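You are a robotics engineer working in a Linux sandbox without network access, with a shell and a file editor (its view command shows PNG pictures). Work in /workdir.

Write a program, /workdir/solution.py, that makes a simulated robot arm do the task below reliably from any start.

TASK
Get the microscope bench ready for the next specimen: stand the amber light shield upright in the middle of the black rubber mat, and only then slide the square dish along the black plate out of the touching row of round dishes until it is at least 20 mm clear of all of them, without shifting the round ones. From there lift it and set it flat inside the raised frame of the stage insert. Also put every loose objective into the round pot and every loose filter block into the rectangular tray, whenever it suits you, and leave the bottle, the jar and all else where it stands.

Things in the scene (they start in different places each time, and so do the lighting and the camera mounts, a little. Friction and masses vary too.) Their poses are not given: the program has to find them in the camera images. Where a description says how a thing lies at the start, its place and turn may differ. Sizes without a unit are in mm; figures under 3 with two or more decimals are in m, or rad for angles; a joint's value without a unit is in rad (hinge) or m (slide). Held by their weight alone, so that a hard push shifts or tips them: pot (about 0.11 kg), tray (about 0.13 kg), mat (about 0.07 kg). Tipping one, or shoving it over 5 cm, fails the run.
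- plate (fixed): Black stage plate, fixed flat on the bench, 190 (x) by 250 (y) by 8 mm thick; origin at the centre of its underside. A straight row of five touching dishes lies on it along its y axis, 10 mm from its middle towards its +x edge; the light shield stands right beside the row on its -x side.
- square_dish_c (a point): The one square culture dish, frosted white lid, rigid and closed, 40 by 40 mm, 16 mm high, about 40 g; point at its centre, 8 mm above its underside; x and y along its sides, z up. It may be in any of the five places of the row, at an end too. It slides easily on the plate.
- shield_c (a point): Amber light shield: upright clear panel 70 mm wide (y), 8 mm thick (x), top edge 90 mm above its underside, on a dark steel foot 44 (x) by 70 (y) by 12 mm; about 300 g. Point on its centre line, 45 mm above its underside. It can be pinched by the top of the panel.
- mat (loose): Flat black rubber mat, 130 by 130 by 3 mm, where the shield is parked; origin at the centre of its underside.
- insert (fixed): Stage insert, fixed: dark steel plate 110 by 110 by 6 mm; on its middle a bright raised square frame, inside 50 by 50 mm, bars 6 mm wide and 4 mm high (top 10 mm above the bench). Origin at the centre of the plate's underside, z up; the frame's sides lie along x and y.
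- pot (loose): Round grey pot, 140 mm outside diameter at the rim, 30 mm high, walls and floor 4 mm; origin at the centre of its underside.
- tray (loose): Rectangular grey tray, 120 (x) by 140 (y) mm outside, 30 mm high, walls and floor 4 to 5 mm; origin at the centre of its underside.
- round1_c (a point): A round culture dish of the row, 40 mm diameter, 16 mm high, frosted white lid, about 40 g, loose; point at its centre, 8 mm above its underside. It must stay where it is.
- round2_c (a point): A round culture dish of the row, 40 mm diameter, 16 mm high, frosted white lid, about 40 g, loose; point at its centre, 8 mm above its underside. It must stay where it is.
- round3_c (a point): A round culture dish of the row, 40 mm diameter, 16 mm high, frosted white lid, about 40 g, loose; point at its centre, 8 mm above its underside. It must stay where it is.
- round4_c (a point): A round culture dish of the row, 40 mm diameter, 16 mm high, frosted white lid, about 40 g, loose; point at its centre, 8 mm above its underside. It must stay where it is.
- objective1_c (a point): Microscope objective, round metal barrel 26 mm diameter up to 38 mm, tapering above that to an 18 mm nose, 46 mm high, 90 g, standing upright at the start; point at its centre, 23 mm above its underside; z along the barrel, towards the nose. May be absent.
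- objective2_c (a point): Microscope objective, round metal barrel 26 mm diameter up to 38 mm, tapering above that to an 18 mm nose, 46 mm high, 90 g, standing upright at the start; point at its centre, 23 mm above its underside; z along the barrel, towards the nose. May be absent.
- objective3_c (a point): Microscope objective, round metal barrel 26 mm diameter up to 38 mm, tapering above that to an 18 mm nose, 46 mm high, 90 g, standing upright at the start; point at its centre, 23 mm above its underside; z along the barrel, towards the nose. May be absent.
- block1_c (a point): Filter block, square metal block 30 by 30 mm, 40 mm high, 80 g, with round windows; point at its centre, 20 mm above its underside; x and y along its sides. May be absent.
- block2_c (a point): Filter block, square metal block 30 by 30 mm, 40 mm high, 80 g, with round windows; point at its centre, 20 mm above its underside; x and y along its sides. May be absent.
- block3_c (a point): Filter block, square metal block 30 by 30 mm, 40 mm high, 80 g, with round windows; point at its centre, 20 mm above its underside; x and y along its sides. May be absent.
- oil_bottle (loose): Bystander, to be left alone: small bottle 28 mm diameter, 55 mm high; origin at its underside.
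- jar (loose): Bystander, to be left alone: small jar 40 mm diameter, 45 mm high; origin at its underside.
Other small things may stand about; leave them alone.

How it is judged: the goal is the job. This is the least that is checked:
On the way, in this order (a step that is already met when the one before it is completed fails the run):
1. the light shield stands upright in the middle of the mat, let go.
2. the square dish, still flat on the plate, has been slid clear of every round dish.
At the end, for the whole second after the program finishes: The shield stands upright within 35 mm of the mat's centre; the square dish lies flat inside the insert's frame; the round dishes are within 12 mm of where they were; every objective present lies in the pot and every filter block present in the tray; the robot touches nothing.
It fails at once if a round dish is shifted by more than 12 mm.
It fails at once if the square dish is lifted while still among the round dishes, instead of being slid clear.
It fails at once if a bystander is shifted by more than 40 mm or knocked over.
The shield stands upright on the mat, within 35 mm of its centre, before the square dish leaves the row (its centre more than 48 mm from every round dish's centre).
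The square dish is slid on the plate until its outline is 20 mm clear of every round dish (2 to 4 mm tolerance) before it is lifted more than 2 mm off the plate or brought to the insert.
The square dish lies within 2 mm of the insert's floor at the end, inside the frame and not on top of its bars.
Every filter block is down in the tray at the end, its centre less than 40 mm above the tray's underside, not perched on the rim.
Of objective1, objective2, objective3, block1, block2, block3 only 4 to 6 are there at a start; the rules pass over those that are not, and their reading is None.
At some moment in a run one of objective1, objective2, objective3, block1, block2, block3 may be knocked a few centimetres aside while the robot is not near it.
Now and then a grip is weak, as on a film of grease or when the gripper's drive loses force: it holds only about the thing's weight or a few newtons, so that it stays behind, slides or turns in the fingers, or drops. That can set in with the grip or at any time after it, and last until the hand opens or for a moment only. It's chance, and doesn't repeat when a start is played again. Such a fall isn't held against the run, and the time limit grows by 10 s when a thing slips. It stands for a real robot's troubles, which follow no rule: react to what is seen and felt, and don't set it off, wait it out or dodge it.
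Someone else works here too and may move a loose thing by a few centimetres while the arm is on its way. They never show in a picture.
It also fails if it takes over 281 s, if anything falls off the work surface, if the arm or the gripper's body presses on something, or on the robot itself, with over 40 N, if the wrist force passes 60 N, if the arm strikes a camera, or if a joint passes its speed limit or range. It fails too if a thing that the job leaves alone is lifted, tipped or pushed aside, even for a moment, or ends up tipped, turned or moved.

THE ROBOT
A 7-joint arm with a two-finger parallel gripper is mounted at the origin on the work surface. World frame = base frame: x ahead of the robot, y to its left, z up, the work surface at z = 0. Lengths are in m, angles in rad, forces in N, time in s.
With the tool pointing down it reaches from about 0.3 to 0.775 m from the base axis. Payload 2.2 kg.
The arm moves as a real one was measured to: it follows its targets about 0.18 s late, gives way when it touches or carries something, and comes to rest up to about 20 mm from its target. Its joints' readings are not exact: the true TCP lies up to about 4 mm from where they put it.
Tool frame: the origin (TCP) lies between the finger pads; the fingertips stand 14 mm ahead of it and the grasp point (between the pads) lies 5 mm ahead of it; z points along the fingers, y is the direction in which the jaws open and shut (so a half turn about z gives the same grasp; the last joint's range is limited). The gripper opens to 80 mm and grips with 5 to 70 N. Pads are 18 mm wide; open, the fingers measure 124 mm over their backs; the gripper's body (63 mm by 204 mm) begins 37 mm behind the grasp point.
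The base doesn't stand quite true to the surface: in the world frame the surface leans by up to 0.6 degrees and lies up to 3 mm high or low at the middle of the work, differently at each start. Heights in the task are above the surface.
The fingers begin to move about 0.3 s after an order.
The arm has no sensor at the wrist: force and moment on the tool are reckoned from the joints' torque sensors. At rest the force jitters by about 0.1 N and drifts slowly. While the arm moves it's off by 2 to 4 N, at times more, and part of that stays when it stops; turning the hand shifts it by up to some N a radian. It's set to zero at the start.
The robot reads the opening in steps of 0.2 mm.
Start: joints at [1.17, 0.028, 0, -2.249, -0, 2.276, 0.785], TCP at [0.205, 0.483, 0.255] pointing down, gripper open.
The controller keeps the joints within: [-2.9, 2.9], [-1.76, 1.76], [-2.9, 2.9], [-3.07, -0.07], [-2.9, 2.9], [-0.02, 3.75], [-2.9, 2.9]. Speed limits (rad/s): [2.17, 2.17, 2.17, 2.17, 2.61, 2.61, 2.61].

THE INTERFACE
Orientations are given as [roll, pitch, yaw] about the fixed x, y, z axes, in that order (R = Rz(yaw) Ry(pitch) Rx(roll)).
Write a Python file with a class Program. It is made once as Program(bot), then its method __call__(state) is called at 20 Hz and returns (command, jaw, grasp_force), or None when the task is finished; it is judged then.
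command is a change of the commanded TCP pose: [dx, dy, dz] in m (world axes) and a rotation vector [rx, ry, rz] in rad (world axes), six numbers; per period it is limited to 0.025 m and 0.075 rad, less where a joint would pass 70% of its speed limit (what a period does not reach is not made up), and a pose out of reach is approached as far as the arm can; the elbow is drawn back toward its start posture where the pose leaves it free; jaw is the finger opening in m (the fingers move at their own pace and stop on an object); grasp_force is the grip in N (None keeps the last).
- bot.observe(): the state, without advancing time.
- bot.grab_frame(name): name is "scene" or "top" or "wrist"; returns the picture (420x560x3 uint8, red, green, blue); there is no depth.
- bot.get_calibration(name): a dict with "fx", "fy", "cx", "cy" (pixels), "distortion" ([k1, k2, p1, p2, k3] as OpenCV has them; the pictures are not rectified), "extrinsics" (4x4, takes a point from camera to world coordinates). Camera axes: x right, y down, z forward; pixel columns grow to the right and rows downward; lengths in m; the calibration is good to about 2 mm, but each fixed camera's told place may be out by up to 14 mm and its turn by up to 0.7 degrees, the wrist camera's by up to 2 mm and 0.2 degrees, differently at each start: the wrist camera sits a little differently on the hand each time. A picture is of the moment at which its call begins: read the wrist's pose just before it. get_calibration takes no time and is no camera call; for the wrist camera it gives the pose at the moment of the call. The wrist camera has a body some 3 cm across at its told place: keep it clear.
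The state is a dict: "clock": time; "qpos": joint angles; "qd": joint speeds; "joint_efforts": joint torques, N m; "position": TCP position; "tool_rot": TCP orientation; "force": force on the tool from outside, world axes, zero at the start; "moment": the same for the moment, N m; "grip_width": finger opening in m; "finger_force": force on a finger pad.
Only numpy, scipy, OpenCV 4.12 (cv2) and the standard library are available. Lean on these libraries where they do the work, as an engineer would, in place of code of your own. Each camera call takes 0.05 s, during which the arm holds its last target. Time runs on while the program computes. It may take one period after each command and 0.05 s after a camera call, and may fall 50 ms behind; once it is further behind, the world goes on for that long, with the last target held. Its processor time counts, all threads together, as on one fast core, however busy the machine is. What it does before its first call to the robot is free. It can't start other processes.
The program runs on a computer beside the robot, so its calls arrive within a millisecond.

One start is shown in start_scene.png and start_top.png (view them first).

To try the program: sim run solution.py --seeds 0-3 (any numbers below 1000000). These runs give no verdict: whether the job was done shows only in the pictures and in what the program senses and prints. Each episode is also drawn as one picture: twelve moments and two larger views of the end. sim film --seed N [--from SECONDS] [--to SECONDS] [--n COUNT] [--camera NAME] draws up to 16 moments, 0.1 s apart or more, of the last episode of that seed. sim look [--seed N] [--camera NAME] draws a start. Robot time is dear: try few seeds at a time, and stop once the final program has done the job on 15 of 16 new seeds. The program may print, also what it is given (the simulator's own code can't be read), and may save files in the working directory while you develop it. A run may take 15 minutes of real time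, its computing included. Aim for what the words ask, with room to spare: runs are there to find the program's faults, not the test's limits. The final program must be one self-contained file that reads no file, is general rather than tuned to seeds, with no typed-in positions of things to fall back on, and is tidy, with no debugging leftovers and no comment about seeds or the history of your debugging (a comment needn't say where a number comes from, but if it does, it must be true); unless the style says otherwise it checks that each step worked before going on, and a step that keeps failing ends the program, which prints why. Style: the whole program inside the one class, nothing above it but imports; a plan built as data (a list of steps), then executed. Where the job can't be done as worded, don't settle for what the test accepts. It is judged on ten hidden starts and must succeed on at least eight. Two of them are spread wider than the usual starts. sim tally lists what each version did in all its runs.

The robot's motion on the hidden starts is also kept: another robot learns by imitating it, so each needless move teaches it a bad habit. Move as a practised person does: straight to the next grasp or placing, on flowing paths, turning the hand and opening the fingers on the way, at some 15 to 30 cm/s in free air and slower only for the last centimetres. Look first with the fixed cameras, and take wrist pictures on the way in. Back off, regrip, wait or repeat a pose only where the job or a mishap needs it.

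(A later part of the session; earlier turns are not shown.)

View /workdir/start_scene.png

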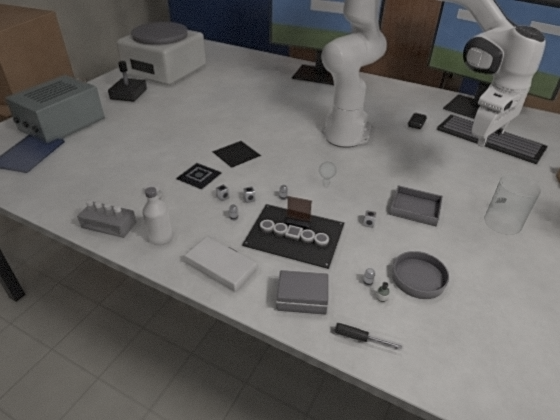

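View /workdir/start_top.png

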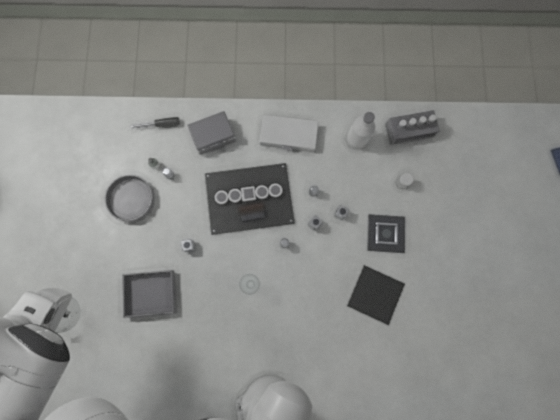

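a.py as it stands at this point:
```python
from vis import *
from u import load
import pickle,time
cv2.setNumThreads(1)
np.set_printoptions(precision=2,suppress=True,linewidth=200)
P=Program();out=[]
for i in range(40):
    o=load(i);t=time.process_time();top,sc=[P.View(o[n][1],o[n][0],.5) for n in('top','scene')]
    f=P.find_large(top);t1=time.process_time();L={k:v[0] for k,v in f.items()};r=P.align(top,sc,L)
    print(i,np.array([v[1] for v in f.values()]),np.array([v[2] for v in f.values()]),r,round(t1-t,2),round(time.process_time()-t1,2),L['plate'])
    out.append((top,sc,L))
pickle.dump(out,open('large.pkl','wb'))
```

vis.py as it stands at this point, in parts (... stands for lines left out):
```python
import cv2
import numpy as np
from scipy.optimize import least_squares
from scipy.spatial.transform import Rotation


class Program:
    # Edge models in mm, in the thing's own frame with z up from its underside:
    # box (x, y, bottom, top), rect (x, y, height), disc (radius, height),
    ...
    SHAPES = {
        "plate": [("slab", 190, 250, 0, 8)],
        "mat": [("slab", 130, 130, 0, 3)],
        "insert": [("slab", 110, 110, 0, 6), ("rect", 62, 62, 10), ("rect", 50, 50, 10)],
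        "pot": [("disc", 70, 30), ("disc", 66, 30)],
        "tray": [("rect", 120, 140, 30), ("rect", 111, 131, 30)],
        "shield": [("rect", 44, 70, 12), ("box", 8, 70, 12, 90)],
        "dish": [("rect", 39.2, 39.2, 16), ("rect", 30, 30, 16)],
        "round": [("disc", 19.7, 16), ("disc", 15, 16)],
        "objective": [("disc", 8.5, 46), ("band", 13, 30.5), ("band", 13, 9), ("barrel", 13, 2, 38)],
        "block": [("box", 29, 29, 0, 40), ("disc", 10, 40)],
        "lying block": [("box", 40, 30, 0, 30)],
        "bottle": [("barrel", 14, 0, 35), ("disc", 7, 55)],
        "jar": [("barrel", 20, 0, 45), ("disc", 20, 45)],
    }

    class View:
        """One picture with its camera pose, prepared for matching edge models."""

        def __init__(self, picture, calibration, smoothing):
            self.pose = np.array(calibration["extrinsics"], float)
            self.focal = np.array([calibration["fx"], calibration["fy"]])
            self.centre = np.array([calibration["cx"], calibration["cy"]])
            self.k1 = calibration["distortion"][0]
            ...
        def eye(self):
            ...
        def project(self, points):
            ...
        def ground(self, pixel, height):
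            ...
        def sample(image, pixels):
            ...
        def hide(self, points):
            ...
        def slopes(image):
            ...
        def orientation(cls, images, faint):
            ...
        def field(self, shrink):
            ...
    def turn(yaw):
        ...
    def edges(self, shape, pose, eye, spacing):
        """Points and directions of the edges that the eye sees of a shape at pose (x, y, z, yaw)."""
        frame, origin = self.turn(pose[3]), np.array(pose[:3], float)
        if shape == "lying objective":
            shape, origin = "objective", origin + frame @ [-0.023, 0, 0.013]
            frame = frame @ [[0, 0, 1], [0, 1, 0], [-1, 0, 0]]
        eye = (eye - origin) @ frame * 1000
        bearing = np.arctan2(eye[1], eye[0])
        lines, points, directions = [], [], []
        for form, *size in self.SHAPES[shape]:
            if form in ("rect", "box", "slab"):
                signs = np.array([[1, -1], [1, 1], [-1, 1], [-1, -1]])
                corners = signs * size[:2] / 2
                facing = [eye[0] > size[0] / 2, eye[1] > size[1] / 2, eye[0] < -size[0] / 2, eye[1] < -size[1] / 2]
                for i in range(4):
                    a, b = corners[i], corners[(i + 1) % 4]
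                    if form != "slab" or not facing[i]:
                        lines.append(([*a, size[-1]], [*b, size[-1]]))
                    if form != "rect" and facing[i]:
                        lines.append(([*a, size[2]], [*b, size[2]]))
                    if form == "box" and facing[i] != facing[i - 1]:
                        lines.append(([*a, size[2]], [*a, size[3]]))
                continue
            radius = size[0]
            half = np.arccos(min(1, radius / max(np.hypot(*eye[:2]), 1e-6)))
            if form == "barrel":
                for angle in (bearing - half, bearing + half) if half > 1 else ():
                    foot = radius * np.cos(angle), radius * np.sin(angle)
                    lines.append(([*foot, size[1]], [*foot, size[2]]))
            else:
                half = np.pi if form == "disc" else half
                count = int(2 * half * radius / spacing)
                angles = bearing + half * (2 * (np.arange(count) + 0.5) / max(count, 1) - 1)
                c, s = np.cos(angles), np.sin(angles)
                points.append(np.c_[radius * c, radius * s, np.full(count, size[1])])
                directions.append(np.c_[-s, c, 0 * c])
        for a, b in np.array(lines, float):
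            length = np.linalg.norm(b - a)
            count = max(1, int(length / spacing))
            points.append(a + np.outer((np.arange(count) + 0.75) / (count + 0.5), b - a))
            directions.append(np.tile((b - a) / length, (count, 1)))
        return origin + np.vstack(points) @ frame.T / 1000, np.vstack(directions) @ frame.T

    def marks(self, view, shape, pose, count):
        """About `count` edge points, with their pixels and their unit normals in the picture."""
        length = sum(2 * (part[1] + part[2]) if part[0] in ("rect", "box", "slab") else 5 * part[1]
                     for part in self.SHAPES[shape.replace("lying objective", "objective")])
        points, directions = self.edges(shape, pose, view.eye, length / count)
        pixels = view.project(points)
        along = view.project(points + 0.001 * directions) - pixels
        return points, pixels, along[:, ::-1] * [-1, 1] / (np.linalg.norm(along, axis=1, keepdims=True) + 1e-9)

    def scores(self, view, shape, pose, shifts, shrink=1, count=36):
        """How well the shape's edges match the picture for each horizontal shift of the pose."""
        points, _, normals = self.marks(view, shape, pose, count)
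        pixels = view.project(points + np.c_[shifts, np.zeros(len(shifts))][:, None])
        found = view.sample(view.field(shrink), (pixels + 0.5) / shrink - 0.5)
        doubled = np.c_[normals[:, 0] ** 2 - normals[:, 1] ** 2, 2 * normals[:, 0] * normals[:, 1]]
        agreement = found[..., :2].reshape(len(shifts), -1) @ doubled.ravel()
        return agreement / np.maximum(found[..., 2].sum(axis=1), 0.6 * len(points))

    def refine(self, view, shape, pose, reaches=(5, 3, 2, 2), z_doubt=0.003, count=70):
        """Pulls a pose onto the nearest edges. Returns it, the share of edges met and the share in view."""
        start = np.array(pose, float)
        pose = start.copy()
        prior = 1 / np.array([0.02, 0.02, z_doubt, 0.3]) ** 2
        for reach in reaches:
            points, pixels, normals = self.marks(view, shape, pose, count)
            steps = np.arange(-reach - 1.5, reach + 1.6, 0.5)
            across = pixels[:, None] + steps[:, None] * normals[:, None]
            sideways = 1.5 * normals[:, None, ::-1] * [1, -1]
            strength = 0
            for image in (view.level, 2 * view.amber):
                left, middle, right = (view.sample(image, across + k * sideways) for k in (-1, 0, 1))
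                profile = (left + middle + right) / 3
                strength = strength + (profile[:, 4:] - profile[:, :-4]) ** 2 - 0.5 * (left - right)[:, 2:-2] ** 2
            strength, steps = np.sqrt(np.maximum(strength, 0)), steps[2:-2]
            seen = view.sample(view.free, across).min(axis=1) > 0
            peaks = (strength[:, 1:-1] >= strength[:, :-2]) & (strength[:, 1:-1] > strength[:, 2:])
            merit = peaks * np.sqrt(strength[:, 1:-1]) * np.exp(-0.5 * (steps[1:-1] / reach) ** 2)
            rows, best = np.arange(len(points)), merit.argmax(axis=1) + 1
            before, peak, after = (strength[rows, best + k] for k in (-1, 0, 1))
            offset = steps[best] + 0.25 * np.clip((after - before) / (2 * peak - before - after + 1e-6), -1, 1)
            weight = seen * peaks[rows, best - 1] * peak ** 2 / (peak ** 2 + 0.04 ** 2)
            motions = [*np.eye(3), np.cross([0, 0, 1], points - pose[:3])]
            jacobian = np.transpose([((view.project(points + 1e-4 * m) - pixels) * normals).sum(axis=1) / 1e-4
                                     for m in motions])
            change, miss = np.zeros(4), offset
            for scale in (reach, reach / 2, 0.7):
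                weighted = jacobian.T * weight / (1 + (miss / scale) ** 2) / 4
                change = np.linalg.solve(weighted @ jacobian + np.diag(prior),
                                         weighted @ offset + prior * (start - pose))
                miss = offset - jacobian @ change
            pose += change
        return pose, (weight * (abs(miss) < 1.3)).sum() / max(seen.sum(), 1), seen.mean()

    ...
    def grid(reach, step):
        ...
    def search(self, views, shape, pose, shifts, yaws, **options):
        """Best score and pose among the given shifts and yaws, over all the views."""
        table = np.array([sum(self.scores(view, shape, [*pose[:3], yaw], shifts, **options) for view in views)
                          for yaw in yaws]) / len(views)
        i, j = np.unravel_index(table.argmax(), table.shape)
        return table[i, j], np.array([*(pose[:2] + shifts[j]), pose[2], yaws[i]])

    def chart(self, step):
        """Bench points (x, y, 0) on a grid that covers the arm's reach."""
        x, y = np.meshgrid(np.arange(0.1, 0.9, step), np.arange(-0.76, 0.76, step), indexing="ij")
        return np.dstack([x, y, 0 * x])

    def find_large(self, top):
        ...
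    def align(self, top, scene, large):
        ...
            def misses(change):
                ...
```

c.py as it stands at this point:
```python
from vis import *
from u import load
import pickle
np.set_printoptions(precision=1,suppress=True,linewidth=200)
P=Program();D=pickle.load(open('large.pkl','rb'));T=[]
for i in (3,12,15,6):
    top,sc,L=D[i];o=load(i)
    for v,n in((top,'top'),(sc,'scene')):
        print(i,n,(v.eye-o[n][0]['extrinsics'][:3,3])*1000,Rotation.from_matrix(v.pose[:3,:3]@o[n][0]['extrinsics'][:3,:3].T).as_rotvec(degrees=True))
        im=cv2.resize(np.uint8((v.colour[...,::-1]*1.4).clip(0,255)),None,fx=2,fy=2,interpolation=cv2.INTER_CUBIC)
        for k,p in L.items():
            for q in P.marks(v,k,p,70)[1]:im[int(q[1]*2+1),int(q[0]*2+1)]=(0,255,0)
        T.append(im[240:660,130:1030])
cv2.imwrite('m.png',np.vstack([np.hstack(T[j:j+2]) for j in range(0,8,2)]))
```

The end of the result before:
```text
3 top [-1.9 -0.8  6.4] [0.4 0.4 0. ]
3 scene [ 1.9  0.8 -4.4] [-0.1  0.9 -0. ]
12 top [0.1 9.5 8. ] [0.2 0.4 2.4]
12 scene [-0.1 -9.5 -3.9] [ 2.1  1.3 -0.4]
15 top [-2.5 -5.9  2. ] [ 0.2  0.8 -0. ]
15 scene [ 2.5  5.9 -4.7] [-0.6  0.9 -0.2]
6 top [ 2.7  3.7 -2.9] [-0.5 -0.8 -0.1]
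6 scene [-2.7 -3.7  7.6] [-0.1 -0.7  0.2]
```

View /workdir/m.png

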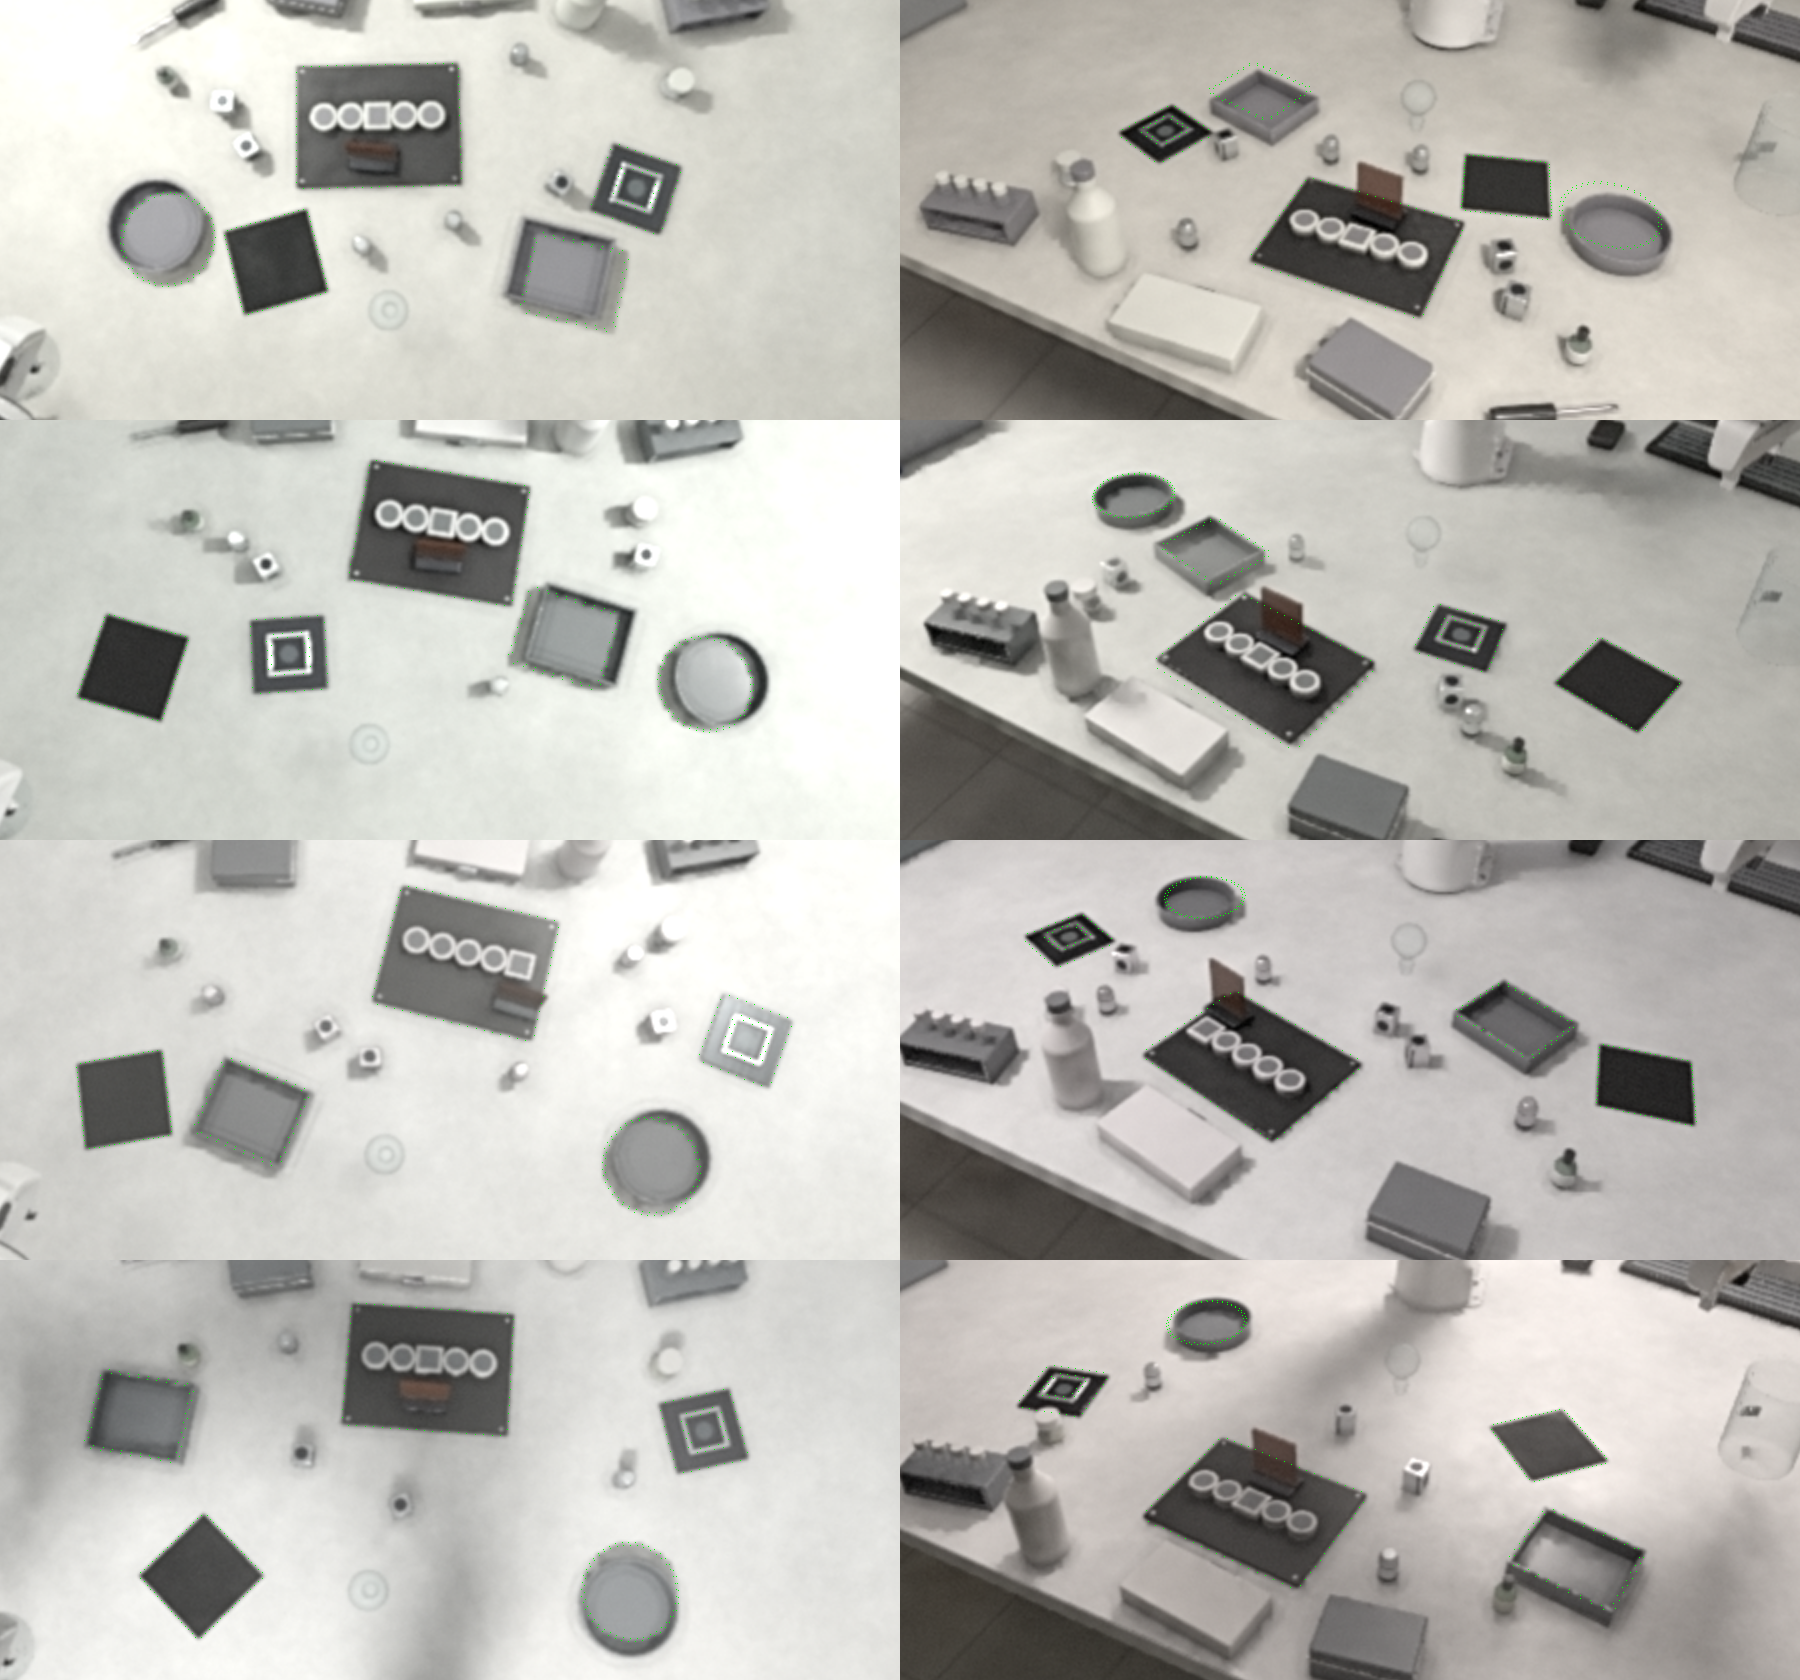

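```bash
cd /workdir; cat > vis.py <<'E'
import cv2
import numpy as np
from scipy.optimize import least_squares
from scipy.spatial.transform import Rotation


class Program:
    # Edge models in mm, z up from the underside. Each entry is (form, shade, sizes); shade is
    # +1 where the picture is brighter outside the edge, -1 where inside, 0 where it may be either.
    # rect: x, y, height; box (all visible edges) and slab (outline only): x, y, bottom, top;
    # disc and band (its near half): radius, height; barrel (its two sides): radius, bottom, top.
    SHAPES = {
        "plate": [("slab", 1, 190, 250, 0, 8)],
        "mat": [("slab", 1, 130, 130, 0, 3)],
        "insert": [("slab", 0, 110, 110, 0, 6), ("rect", -1, 62, 62, 10), ("rect", 1, 50, 50, 10)],
        "pot": [("disc", 1, 70, 30), ("disc", 1, 66, 30)],
        "tray": [("slab", 1, 120, 140, 0, 30), ("rect", 1, 111, 131, 30)],
        "shield": [("rect", 0, 44, 70, 12), ("box", 0, 8, 70, 12, 90)],
        "dish": [("rect", -1, 39.2, 39.2, 16), ("rect", 1, 30, 30, 16)],
        "round": [("disc", -1, 19.7, 16), ("disc", 1, 15, 16)],
        "objective": [("disc", -1, 8.5, 46), ("band", 0, 13, 30.5), ("band", -1, 13, 11), ("barrel", 0, 13, 2, 38)],
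        "block": [("box", 0, 29, 29, 0, 40), ("disc", 1, 10, 40)],
        "lying block": [("box", 0, 39, 29, 0, 30)],
        "jar": [("barrel", 0, 20, 0, 45), ("disc", -1, 20, 45)],
    }

    class View:
        """One picture with its camera pose, prepared for matching edge models."""

        def __init__(self, picture, calibration, smoothing):
            self.pose = np.array(calibration["extrinsics"], float)
            self.focal = np.array([calibration["fx"], calibration["fy"]])
            self.centre = np.array([calibration["cx"], calibration["cy"]])
            self.k1 = calibration["distortion"][0]
            red, green, blue = cv2.split(cv2.GaussianBlur(np.float32(picture), (0, 0), smoothing))
            self.level = cv2.log((red + green + blue) / 3 + 25)
            self.amber = 2 * (red - blue) / (red + blue + 50)
            self.green = (2 * green - red - blue) / (green + 25)
            self.free = np.ones(self.level.shape, np.float32)
            self.fields = {}

        @property
        def eye(self):
            return self.pose[:3, 3]

        def project(self, points):
            local = (points - self.eye) @ self.pose[:3, :3]
            ray = local[..., :2] / np.maximum(local[..., 2:], 0.01)
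            spread = np.minimum(ray[..., :1] ** 2 + ray[..., 1:] ** 2, 1.5)
            return ray * (1 + self.k1 * spread) * self.focal + self.centre

        @staticmethod
        def sample(image, pixels):
            return cv2.remap(image, np.float32(pixels), None, cv2.INTER_LINEAR)

        def hide(self, points):
            """Marks the part of the picture that a convex body covers."""
            hull = cv2.convexHull(np.int32(np.clip(self.project(points), -5000, 5000)))
            cv2.fillConvexPoly(self.free, hull, 0)

        @staticmethod
        def slopes(image):
            return [cv2.Sobel(image, cv2.CV_32F, *order, scale=0.125) for order in ((1, 0), (0, 1))]

        @classmethod
        def directions(cls, level, amber, faint):
            """Edge directions, as a doubled angle and as a plain one, saturating with contrast."""
            (x, y), (u, v) = cls.slopes(level), cls.slopes(amber)
            xx, yy = x * x + u * u, y * y + v * v
            power = xx + yy + faint ** 2
            root = np.sqrt(power)
            return cv2.merge([(xx - yy) / power, 2 * (x * y + u * v) / power, x / root, y / root])

        def field(self, shrink):
            if shrink not in self.fields:
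                level, amber, free = (cv2.resize(image, None, fx=1 / shrink, fy=1 / shrink, interpolation=cv2.INTER_AREA)
                                      for image in (self.level, self.amber, self.free))
                self.fields[shrink] = self.directions(level, amber, 0.025) * free[..., None], free
            return self.fields[shrink]

    @staticmethod
    def turn(yaw):
        c, s = np.cos(yaw), np.sin(yaw)
        return np.array([[c, -s, 0], [s, c, 0], [0, 0, 1]])

    @staticmethod
    def grid(reach, step):
        count = round(reach / step)
        shifts = np.mgrid[-count:count + 1, -count:count + 1].reshape(2, -1).T
        return step * shifts[np.hypot(*shifts.T) <= count + 0.5]

    @staticmethod
    def chart(step):
        """Bench points on a grid that covers the arm's reach."""
        x, y = np.meshgrid(np.arange(0.1, 0.9, step), np.arange(-0.76, 0.76, step), indexing="ij")
        return np.dstack([x, y, 0 * x])

    def edges(self, shape, pose, eye, count):
        """Points, directions and shades of the edges seen from the eye; pose is (x, y, z, yaw)."""
        frame, origin = self.turn(pose[3]), np.array(pose[:3], float)
        if shape == "lying objective":
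            shape, origin = "objective", origin + frame @ [-0.023, 0, 0.013]
            frame = frame @ [[0, 0, 1], [0, 1, 0], [-1, 0, 0]]
        eye = (eye - origin) @ frame * 1000
        bearing = np.arctan2(eye[1], eye[0])
        spacing = sum(2 * (size[0] + size[1]) if form in ("rect", "box", "slab") else 5 * size[0]
                      for form, _, *size in self.SHAPES[shape]) / count
        lines, rows = [], []
        for form, shade, *size in self.SHAPES[shape]:
            if form in ("rect", "box", "slab"):
                x, y = size[0] / 2, size[1] / 2
                corners = [(x, -y), (x, y), (-x, y), (-x, -y)]
                facing = [eye[0] > x, eye[1] > y, eye[0] < -x, eye[1] < -y]
                for i in range(4):
                    a, b = corners[i], corners[(i + 1) % 4]
                    if form != "slab" or not facing[i]:
                        lines.append(([*a, size[-1]], [*b, size[-1]], shade))
                    if form != "rect" and facing[i]:
                        lines.append(([*a, size[2]], [*b, size[2]], shade))
                    if form == "box" and facing[i] != facing[i - 1]:
                        lines.append(([*a, size[2]], [*a, size[3]], 0))
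                continue
            radius = size[0]
            half = np.arccos(min(1, radius / max(np.hypot(*eye[:2]), 1e-6)))
            if form == "barrel":
                for angle in (bearing - half, bearing + half) if half > 1 else ():
                    foot = radius * np.cos(angle), radius * np.sin(angle)
                    lines.append(([*foot, size[1]], [*foot, size[2]], 0))
            else:
                half = np.pi if form == "disc" and eye[2] > size[1] else half
                number = int(2 * half * radius / spacing)
                angles = bearing + half * (2 * (np.arange(number) + 0.5) / max(number, 1) - 1)
                c, s, one = np.cos(angles), np.sin(angles), np.ones(number)
                rows.append(np.c_[radius * c, radius * s, size[1] * one, -s, c, 0 * one, shade * one])
        for a, b, shade in lines:
            along = np.subtract(b, a)
            length = np.linalg.norm(along)
            number = max(1, int(length / spacing))
            rows.append(np.c_[a + np.outer((np.arange(number) + 0.75) / (number + 0.5), along),
                              np.tile([*along / length, shade], (number, 1))])
        rows = np.vstack(rows)
        return origin + rows[:, :3] @ frame.T / 1000, rows[:, 3:6] @ frame.T, rows[:, 6]

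    def marks(self, view, shape, pose, count):
        """Edge points with their pixels, their outward normals in the picture and their shades."""
        points, directions, shades = self.edges(shape, pose, view.eye, count)
        pixels = view.project(points)
        along = view.project(points + 0.001 * directions) - pixels
        normals = along[:, ::-1] * [-1, 1] / (np.linalg.norm(along, axis=1, keepdims=True) + 1e-9)
        return points, pixels, normals, shades

    @staticmethod
    def pattern(normals, shades):
        """What the direction field should read at each edge point."""
        x, y = normals.T
        return np.c_[x * x - y * y, 2 * x * y, shades * x, shades * y] / (1 + abs(shades[:, None]))

    def scores(self, view, shape, pose, shifts, shrink=1, count=36):
        """How well the shape's edges match the picture for each horizontal shift of the pose."""
        points, _, normals, shades = self.marks(view, shape, pose, count)
        pixels = view.project(points + np.c_[shifts, np.zeros(len(shifts))][:, None])
        found, free = (view.sample(image, (pixels + 0.5) / shrink - 0.5) for image in view.field(shrink))
        agreement = found.reshape(len(shifts), -1) @ np.float32(self.pattern(normals, shades).ravel())
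        return agreement / np.maximum(free.sum(axis=1), 0.6 * len(points))

    def search(self, views, shape, pose, shifts, yaws, **options):
        """Best score and pose among the given shifts and yaws, over all the views."""
        table = np.array([sum(self.scores(view, shape, [*pose[:3], yaw], shifts, **options) for view in views)
                          for yaw in yaws]) / len(views)
        i, j = np.unravel_index(table.argmax(), table.shape)
        return table[i, j], np.array([*(pose[:2] + shifts[j]), pose[2], yaws[i]])

    def nearest_edges(self, view, shape, pose, reach):
        """For each model point, the picture's edge along its normal: offset in pixels and weight."""
        points, pixels, normals, shades = self.marks(view, shape, pose, 70)
        steps = np.arange(-reach - 1.5, reach + 1.6, 0.5)
        across = pixels[:, None] + steps[:, None] * normals[:, None]
        sideways = 1.5 * normals[:, None, ::-1] * [1, -1]
        strength = 0
        for image in (view.amber, view.level):
            left, middle, right = (view.sample(image, across + k * sideways) for k in (-1, 0, 1))
            profile = (left + middle + right) / 3
            rise = profile[:, 4:] - profile[:, :-4]
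            strength = strength + rise ** 2 - 0.5 * (left - right)[:, 2:-2] ** 2
        strength, steps = np.sqrt(np.maximum(strength, 0)) * (rise * shades[:, None] >= 0), steps[2:-2]
        seen = view.sample(view.free, across).min(axis=1) > 0.99
        peaks = (strength[:, 1:-1] >= strength[:, :-2]) & (strength[:, 1:-1] > strength[:, 2:])
        merit = peaks * np.sqrt(strength[:, 1:-1]) * np.exp(-0.5 * (steps[1:-1] / reach) ** 2)
        rows, best = np.arange(len(points)), merit.argmax(axis=1) + 1
        before, peak, after = (strength[rows, best + k] for k in (-1, 0, 1))
        offsets = steps[best] + 0.25 * np.clip((after - before) / (abs(2 * peak - before - after) + 1e-6), -1, 1)
        weights = seen * peaks[rows, best - 1] * peak ** 2 / (peak ** 2 + 0.04 ** 2)
        return points, pixels, normals, offsets, weights, seen

    def refine(self, view, shape, pose, reaches=(5, 3, 2, 2), z_doubt=0.003):
        """Pulls a pose onto the nearest edges. Returns it, the share of edges met and the share in view."""
        start, pose = np.array(pose, float), np.array(pose, float)
        prior = 1 / np.array([0.02, 0.02, z_doubt, 0.3]) ** 2
        for reach in reaches:
            points, pixels, normals, offsets, weights, seen = self.nearest_edges(view, shape, pose, reach)
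            motions = [*np.eye(3), np.cross([0, 0, 1], points - pose[:3])]
            jacobian = np.transpose([((view.project(points + 1e-4 * motion) - pixels) * normals).sum(axis=1) / 1e-4
                                     for motion in motions])
            miss = offsets
            for scale in (reach, reach / 2, 0.7):
                weighted = jacobian.T * weights / (1 + (miss / scale) ** 2) / 4
                change = np.linalg.solve(weighted @ jacobian + np.diag(prior),
                                         weighted @ offsets + prior * (start - pose))
                miss = offsets - jacobian @ change
            pose += change
        return pose, (weights * (abs(miss) < 1.3)).sum() / max(seen.sum(), 1), seen.mean()

    def find_large(self, top):
        step, found = 0.004, {}
        chart = self.chart(step)
        radius = np.hypot(chart[..., 0], chart[..., 1])
        vacant = (radius > 0.28) & (radius < 0.78)
        for shape, height, period in (("plate", 0.008, 180), ("mat", 0.003, 90), ("insert", 0.008, 90),
                                      ("pot", 0.03, 6), ("tray", 0.025, 180)):
            level = top.sample(top.level, top.project(chart + [0, 0, height]))
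            field = cv2.GaussianBlur(top.directions(level, 0 * level, 0.04), (0, 0), 0.7)
            size = field.shape[1::-1]
            spectra = np.array([fft.rfft2(channel) for channel in cv2.split(field)])
            bonus = 0
            if shape == "mat":
                bonus = 0.6 * (np.median(level) - cv2.blur(cv2.dilate(level, np.ones((9, 9))), (15, 15)))
            best = (-1,)
            for yaw in np.radians(np.arange(-period / 2, period / 2, 6)):
                points, directions, shades = self.edges(shape, [0, 0, 0, yaw], np.array([0, 0, 1]), 200)
                template = np.zeros(field.shape, np.float32)
                np.add.at(template, tuple(np.int32(np.round(-points[:, :2] / step)).T),
                          self.pattern(directions[:, 1::-1] * [1, 1] * [1, -1] @ [[0, 1], [1, 0]], shades) / len(points))
                score = vacant * (bonus + fft.irfft2((spectra * fft.rfft2(template.transpose(2, 0, 1))).sum(axis=0), level.shape))
                cell = np.unravel_index(score.argmax(), score.shape)
                best = max(best, (score[cell], *chart[cell], yaw))
            pose, support, _ = self.refine(top, shape, best[1:], (2, 2, 1.5), z_doubt=1e-5)
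            found[shape] = pose, best[0], support
            vacant &= np.linalg.norm(chart - pose[:3], axis=2) > (0.14 if shape == "plate" else 0.105)
        return found

    def align(self, top, scene, large):
        """Adjusts both fixed cameras, and the poses of the large things, until all agree."""
        views, told = (top, scene), (top.pose.copy(), scene.pose.copy())
        _, seen = self.search([scene], "plate", large["plate"], self.grid(0.07, 0.005), large["plate"][3:], shrink=2)
        sightings = [[pose.copy(), self.search([scene], shape, pose + [*(seen - large["plate"])[:2], 0, 0],
                                               self.grid(0.026, 0.002), pose[3:])[1]] for shape, pose in large.items()]
        values = np.r_[np.zeros(12), np.ravel([pose[[0, 1, 3]] for pose in large.values()])]
        for reach in (2.5, 1.5):
            matches = []
            for index, shape in enumerate(large):
                for view, pose in zip(views, sightings[index]):
                    points, pixels, normals, offsets, weights, _ = self.nearest_edges(view, shape, pose, reach)
                    matches.append((view, index, (points - pose[:3]) @ self.turn(pose[3]), normals,
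                                    (pixels * normals).sum(axis=1) + offsets,
                                    weights * (0.3 if shape in ("pot", "tray") else 1)))

            def misses(trial):
                for view, pose, own in zip(views, told, trial[:12].reshape(2, 6)):
                    view.pose[:3, :3] = Rotation.from_rotvec(own[3:]).as_matrix() @ pose[:3, :3]
                    view.pose[:3, 3] = pose[:3, 3] + own[:3]
                for pose, own in zip(large.values(), trial[12:].reshape(-1, 3)):
                    pose[[0, 1, 3]] = own
                poses = list(large.values())
                return np.concatenate([trial[:12] / 0.01] + [
                    weights * ((view.project(local @ self.turn(poses[index][3]).T + poses[index][:3])
                                * normals).sum(axis=1) - level)
                    for view, index, local, normals, level, weights in matches])

            values = least_squares(misses, values, loss="soft_l1", x_scale=0.01, max_nfev=8).x
            m = misses(values)
            sightings = [[pose.copy(), pose.copy()] for pose in large.values()]
        return m[12:].std(), values[:12] * 1000
E
python3 - <<'E'
s=open('/workdir/vis.py').read()
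s=s.replace('from scipy.optimize','from scipy import fft\nfrom scipy.optimize')
# chart image: column = y, row = x; outward normal (dy,-dx) in world -> (col,row)=(-dx,dy)
s=s.replace('directions[:, 1::-1] * [1, 1] * [1, -1] @ [[0, 1], [1, 0]]','directions[:, :2] * [-1, 1]').replace("            size = field.shape[1::-1]\n","")
s=s.replace("np.arange(-0.76, 0.76, step)","np.arange(-0.768, 0.767, step)").replace("np.arange(0.1, 0.9, step)","np.arange(0.1, 0.899, step)")
open('/workdir/vis.py','w').write(s)
E
sed -i "s/,L\['plate'\]//" a.py; OMP_NUM_THREADS=1 python3 a.py | sed 's/np.float64//;s/array//'; sed -i 's/(v.colour\[...,::-1\]\*1.4)/(o[n][1][...,::-1]*1.4)/' c.py; python3 c.py >/dev/null
```

View /workdir/m.png

```text
0 [0.85 1.42 0.74 0.85 0.56] [0.99 1.   0.99 0.79 0.83] ((0.2837558722462758), ([ -9.98,  -6.64,  15.46,   1.94,   8.56,   2.31,   9.98,   6.64,   7.49, -10.26, -10.63,  -5.55])) 0.17 0.12
1 [0.9  1.63 0.75 0.77 0.76] [0.99 0.97 0.99 0.63 0.89] ((0.3088369467820586), ([ -0.94,  -2.46,  29.72, -22.39,  -0.26,  -2.43,   0.92,   2.53,  23.69,  -7.95,  -1.27,   0.46])) 0.16 0.1
2 [0.93 1.49 0.8  0.56 0.76] [1.   1.   1.   0.65 0.85] ((0.3115671304176399), ([-18.17,  -4.44,  17.71,  -0.71,   7.48,   3.25,  18.16,   4.44,  22.85, -13.75,   3.51,  -3.93])) 0.16 0.1
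3 [0.84 1.43 0.78 0.57 0.55] [0.99 1.   0.99 0.6  0.41] ((0.3230056556585211), ([-6.51, -1.35, 23.26,  3.41, 17.69,  2.84,  6.2 ,  1.35, 10.58,  0.36, 16.82, -1.91])) 0.16 0.09
4 [0.92 1.46 0.78 0.81 0.63] [0.99 0.95 1.   0.73 0.65] ((0.29462968732996614), ([ -6.28,  -4.95,  28.74,   8.19,  -2.04,   6.64,   6.28,   4.95,  10.28,   2.31, -11.19, -11.98])) 0.16 0.1
5 [0.92 1.47 0.78 0.6  0.78] [1.   1.   1.   0.61 0.73] ((0.3057018949488536), ([ -6.57,  -3.61,  35.39,  -3.74,   7.56,   7.33,   6.57,   3.61,  10.82,  -3.04,  -0.02, -10.91])) 0.16 0.1
6 [0.82 1.38 0.75 0.66 0.72] [0.99 1.   0.99 0.65 0.81] ((0.3094294236912942), ([-1.45, -6.77, 16.63,  9.09,  2.86, -0.12,  1.45,  6.77, 11.32, -2.05,  0.53, -5.68])) 0.16 0.1
7 [0.81 1.43 0.78 0.82 0.64] [0.94 1.   1.   0.86 0.8 ] ((0.3141447504653438), ([-0.33, -3.48, 24.25,  4.51, 25.46, -3.78,  0.33,  3.49,  7.35, -6.9 ,  1.57,  0.32])) 0.17 0.11
8 [0.88 1.57 0.81 0.62 0.55] [1.   1.   1.   0.63 0.55] ((0.3020150954183898), ([-5.09, -1.29, 12.9 , 12.59,  1.98,  6.19,  5.09,  1.29, 15.93, 14.2 ,  8.3 , -5.29])) 0.16 0.11
9 [0.9  1.47 0.71 0.8  0.53] [1.   1.   0.99 0.69 0.76] ((0.2784753094448856), ([-18.91,   0.66,  22.89, -14.05,   2.23,   2.76,  18.91,  -0.66,  17.18,  -8.94,   1.52,   1.99])) 0.17 0.11
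10 [0.89 1.31 0.76 0.83 0.71] [0.99 1.   0.99 0.92 0.86] ((0.2399551088096505), ([-5.07,  1.04, 18.11, -2.01,  2.3 ,  4.6 ,  5.07, -1.05, 12.04, -6.36,  0.27, -1.21])) 0.16 0.1
11 [0.9  1.63 0.8  0.88 0.62] [0.99 1.   0.99 0.86 0.77] ((0.3157953340923216), ([-3.76, -6.69, 23.65,  6.92,  2.58,  1.26,  3.76,  6.69, 17.73,  9.15,  1.06, -6.57])) 0.16 0.11
12 [0.85 1.57 0.79 0.52 0.55] [0.99 1.   0.96 0.59 0.44] ((0.29360207591028736), ([-11.82,  -5.01,  26.29,   8.75,  11.42,   4.37,  11.83,   5.02,  14.12,  13.67,  20.1 ,  -6.98])) 0.16 0.11
13 [0.91 1.28 0.77 0.5  0.76] [0.99 1.   0.99 0.61 0.86] ((0.2791960507150259), ([-15.35,  -5.8 ,  15.24,   2.25,   9.95,   1.59,  15.38,   5.79,  18.27,   3.24,   4.23,  -3.31])) 0.16 0.09
14 [0.91 1.55 0.76 0.6  0.56] [0.99 1.   1.   0.66 0.53] ((0.2548376173615659), ([-7.22, -9.82, 18.81,  9.22,  9.29, -0.46,  7.22,  9.82, 11.67, -0.84, 10.62, -4.93])) 0.16 0.11
15 [0.87 1.41 0.64 0.63 0.63] [0.97 1.   0.97 0.68 0.73] ((0.335601739080739), ([-11.99, -10.1 ,  15.8 ,   5.7 ,   5.83,  -1.8 ,  11.98,  10.09,  16.06,  -9.42,   8.72,  -2.46])) 0.16 0.11
16 [0.88 1.56 0.75 0.73 0.48] [0.99 1.   0.99 0.59 0.4 ] ((0.24502010411813732), ([-3.58, -4.13, 16.12, 20.6 ,  3.  ,  0.74,  3.58,  4.13, 25.78, -1.18,  2.8 , -3.54])) 0.16 0.11
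17 [0.85 1.33 0.74 0.87 0.78] [0.99 0.99 0.99 0.81 0.77] ((0.2570932456396224), ([ -2.01,  -5.29,  21.42,  -3.66,   3.64,   3.16,   2.01,   5.29,   2.37,  -5.11,  12.44, -10.06])) 0.17 0.11
18 [0.92 1.42 0.77 0.75 0.72] [0.99 0.91 1.   0.68 0.78] ((0.3045571581804377), ([ -4.13,   1.19,  36.66, -16.31,  18.14,  -2.91,   4.13,  -1.19,  10.95, -10.28,  13.72,   7.1 ])) 0.17 0.12
19 [0.92 1.39 0.77 0.63 0.76] [0.99 1.   0.99 0.7  0.76] ((0.25020878943592195), ([-13.54,  -7.41,  22.79,   2.8 ,   8.72,   2.45,  13.24,   7.4 ,   7.05,   3.03,   2.1 ,  -6.32])) 0.17 0.1
20 [0.92 1.58 0.82 0.65 0.56] [1.   1.   0.99 0.72 0.54] ((0.2963070447191478), ([-9.96, -3.6 , 10.72, 23.48,  5.81,  1.28,  9.96,  3.6 ,  6.68, 19.91, 16.48, -2.06])) 0.17 0.12
21 [0.9  1.52 0.76 0.63 0.52] [0.99 1.   0.99 0.73 0.6 ] ((0.3073274048753799), ([ -6.7 ,  -2.41,  12.01, -19.76,  14.66,  -2.53,   6.62,   2.42,   7.87,  -7.67,   1.68,   2.13])) 0.17 0.09
22 [0.87 1.53 0.74 0.85 0.57] [0.99 1.   0.99 0.74 0.62] ((0.26305109030147966), ([ -8.35,   6.29,  16.46, -13.73,   3.59,   2.94,   8.35,  -6.29,  18.12,  -3.8 ,  -3.55,   7.34])) 0.16 0.11
23 [0.9  1.42 0.75 0.61 0.53] [0.99 1.   0.99 0.61 0.62] ((0.2676976234314616), ([ -4.88,   8.09,  18.91, -10.17,  16.45,   3.81,   4.88,  -8.09,   3.14,  -3.91,  10.79,   5.65])) 0.16 0.11
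24 [0.9  1.42 0.78 0.82 0.52] [0.95 1.   1.   0.65 0.74] ((0.3494412875690837), ([-8.6 , -8.36, 30.02, -1.77,  3.92,  0.2 ,  8.03,  8.41, 14.98,  1.94,  8.55, -5.77])) 0.17 0.12
25 [0.79 1.35 0.73 0.57 0.52] [0.96 0.99 0.99 0.61 0.53] ((0.2633854882432938), ([-5.  , -4.36, 31.02,  7.95,  3.06, -4.24,  4.99,  4.34, 19.98,  6.01,  1.77,  1.5 ])) 0.18 0.09
26 [0.91 1.58 0.76 0.76 0.72] [0.99 1.   0.99 0.62 0.76] ((0.26464870827828507), ([ -5.33,  -1.97,  31.13,   6.59,  -2.66,  10.8 ,   5.29,   1.96,  25.77,   0.41,   2.79, -10.01])) 0.17 0.11
27 [0.86 1.49 0.76 0.57 0.47] [0.99 1.   1.   0.56 0.59] ((0.3359340620381312), ([ -2.2 ,   3.06,  17.14, -15.79,  17.68,  -2.88,   2.2 ,  -3.06,   9.57, -12.6 ,  12.95,   9.48])) 0.18 0.11
28 [0.89 1.42 0.74 0.72 0.56] [0.99 1.   0.99 0.63 0.4 ] ((0.2865931058925034), ([ 0.96, -0.57, 17.46, -9.55, 13.58, -8.06, -0.96,  0.57,  8.59, -5.78,  2.24,  6.14])) 0.17 0.12
29 [0.92 1.57 0.78 0.6  0.54] [1.   1.   1.   0.57 0.32] ((0.3029538260750016), ([ -1.16,  -3.25,  38.01,  -3.69,   8.18, -10.53,   1.16,   3.25,  17.04,   7.6 ,   7.26,   5.06])) 0.18 0.09
30 [0.81 1.46 0.77 0.78 0.54] [0.99 0.95 0.99 0.73 0.33] ((0.29429305210078144), ([ -1.44,   6.33,  35.64, -11.75,   5.99,  -2.1 ,   1.44,  -6.33,   7.  ,   6.82,  13.08,  15.37])) 0.19 0.12
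31 [0.91 1.38 0.77 0.7  0.73] [0.99 1.   0.99 0.68 0.74] ((0.3145983793362656), ([ -7.85,   2.  ,  14.46, -16.62,  16.34,   7.98,   7.85,  -1.98,  -5.01,  -1.87,   7.41,  -2.  ])) 0.18 0.12
32 [0.92 1.48 0.72 0.87 0.81] [1.   1.   0.99 0.83 0.88] ((0.2731858895838202), ([-14.83, -10.89,  15.34,   3.35,   2.81,   0.66,  14.83,  10.89,  10.05,  12.41,   1.2 ,  -5.67])) 0.19 0.12
33 [0.89 1.67 0.76 0.69 0.57] [0.99 1.   0.99 0.7  0.78] ((0.2732327072852884), ([-4.86, -0.3 , 18.47, -6.5 ,  6.65, -2.75,  4.86,  0.3 , 14.83, -1.93, -3.37,  4.79])) 0.23 0.11
34 [0.88 1.34 0.72 0.67 0.54] [0.99 0.99 0.99 0.76 0.44] ((0.24060792834104994), ([ 0.68, -3.23, 19.6 ,  8.48,  5.02,  1.95, -0.68,  3.23,  5.09,  0.44,  0.08, -6.64])) 0.22 0.11
35 [0.9  1.32 0.73 0.68 0.72] [0.99 0.99 0.99 0.67 0.62] ((0.30133047345855146), ([-7.49, -5.11,  6.44, -1.71,  4.55, -0.35,  7.48,  5.11,  7.08,  5.07,  4.39, -1.83])) 0.22 0.1
36 [0.81 1.51 0.76 0.71 0.55] [0.99 1.   0.99 0.74 0.44] ((0.308162329569395), ([-8.09, -4.74, 17.26, 14.94,  5.37, -1.43,  8.09,  4.74, 22.75,  0.56, -1.47,  0.2 ])) 0.22 0.1
37 [0.93 1.49 0.77 0.71 0.78] [1.   1.   0.99 0.75 0.8 ] ((0.27020635031298823), ([-3.57,  4.27, 21.88, -7.39,  5.67, -2.74,  3.57, -4.27, 23.5 , 12.73,  0.69, 15.29])) 0.21 0.12
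38 [0.85 1.32 0.76 0.59 0.61] [0.99 1.   0.99 0.61 0.61] ((0.2773064983153868), ([-6.1 , -2.4 , 25.17, -7.58, 20.14, -1.85,  6.1 ,  2.4 ,  4.5 , 14.37,  5.6 ,  1.45])) 0.2 0.11
39 [0.92 1.49 0.77 0.76 0.53] [0.99 1.   0.99 0.74 0.45] ((0.28240800533527105), ([ -5.06,   3.96,  15.78, -13.81,   2.07,  -1.16,   5.06,  -3.96,   3.36,  -5.15,   9.81,   9.96])) 0.23 0.11
```

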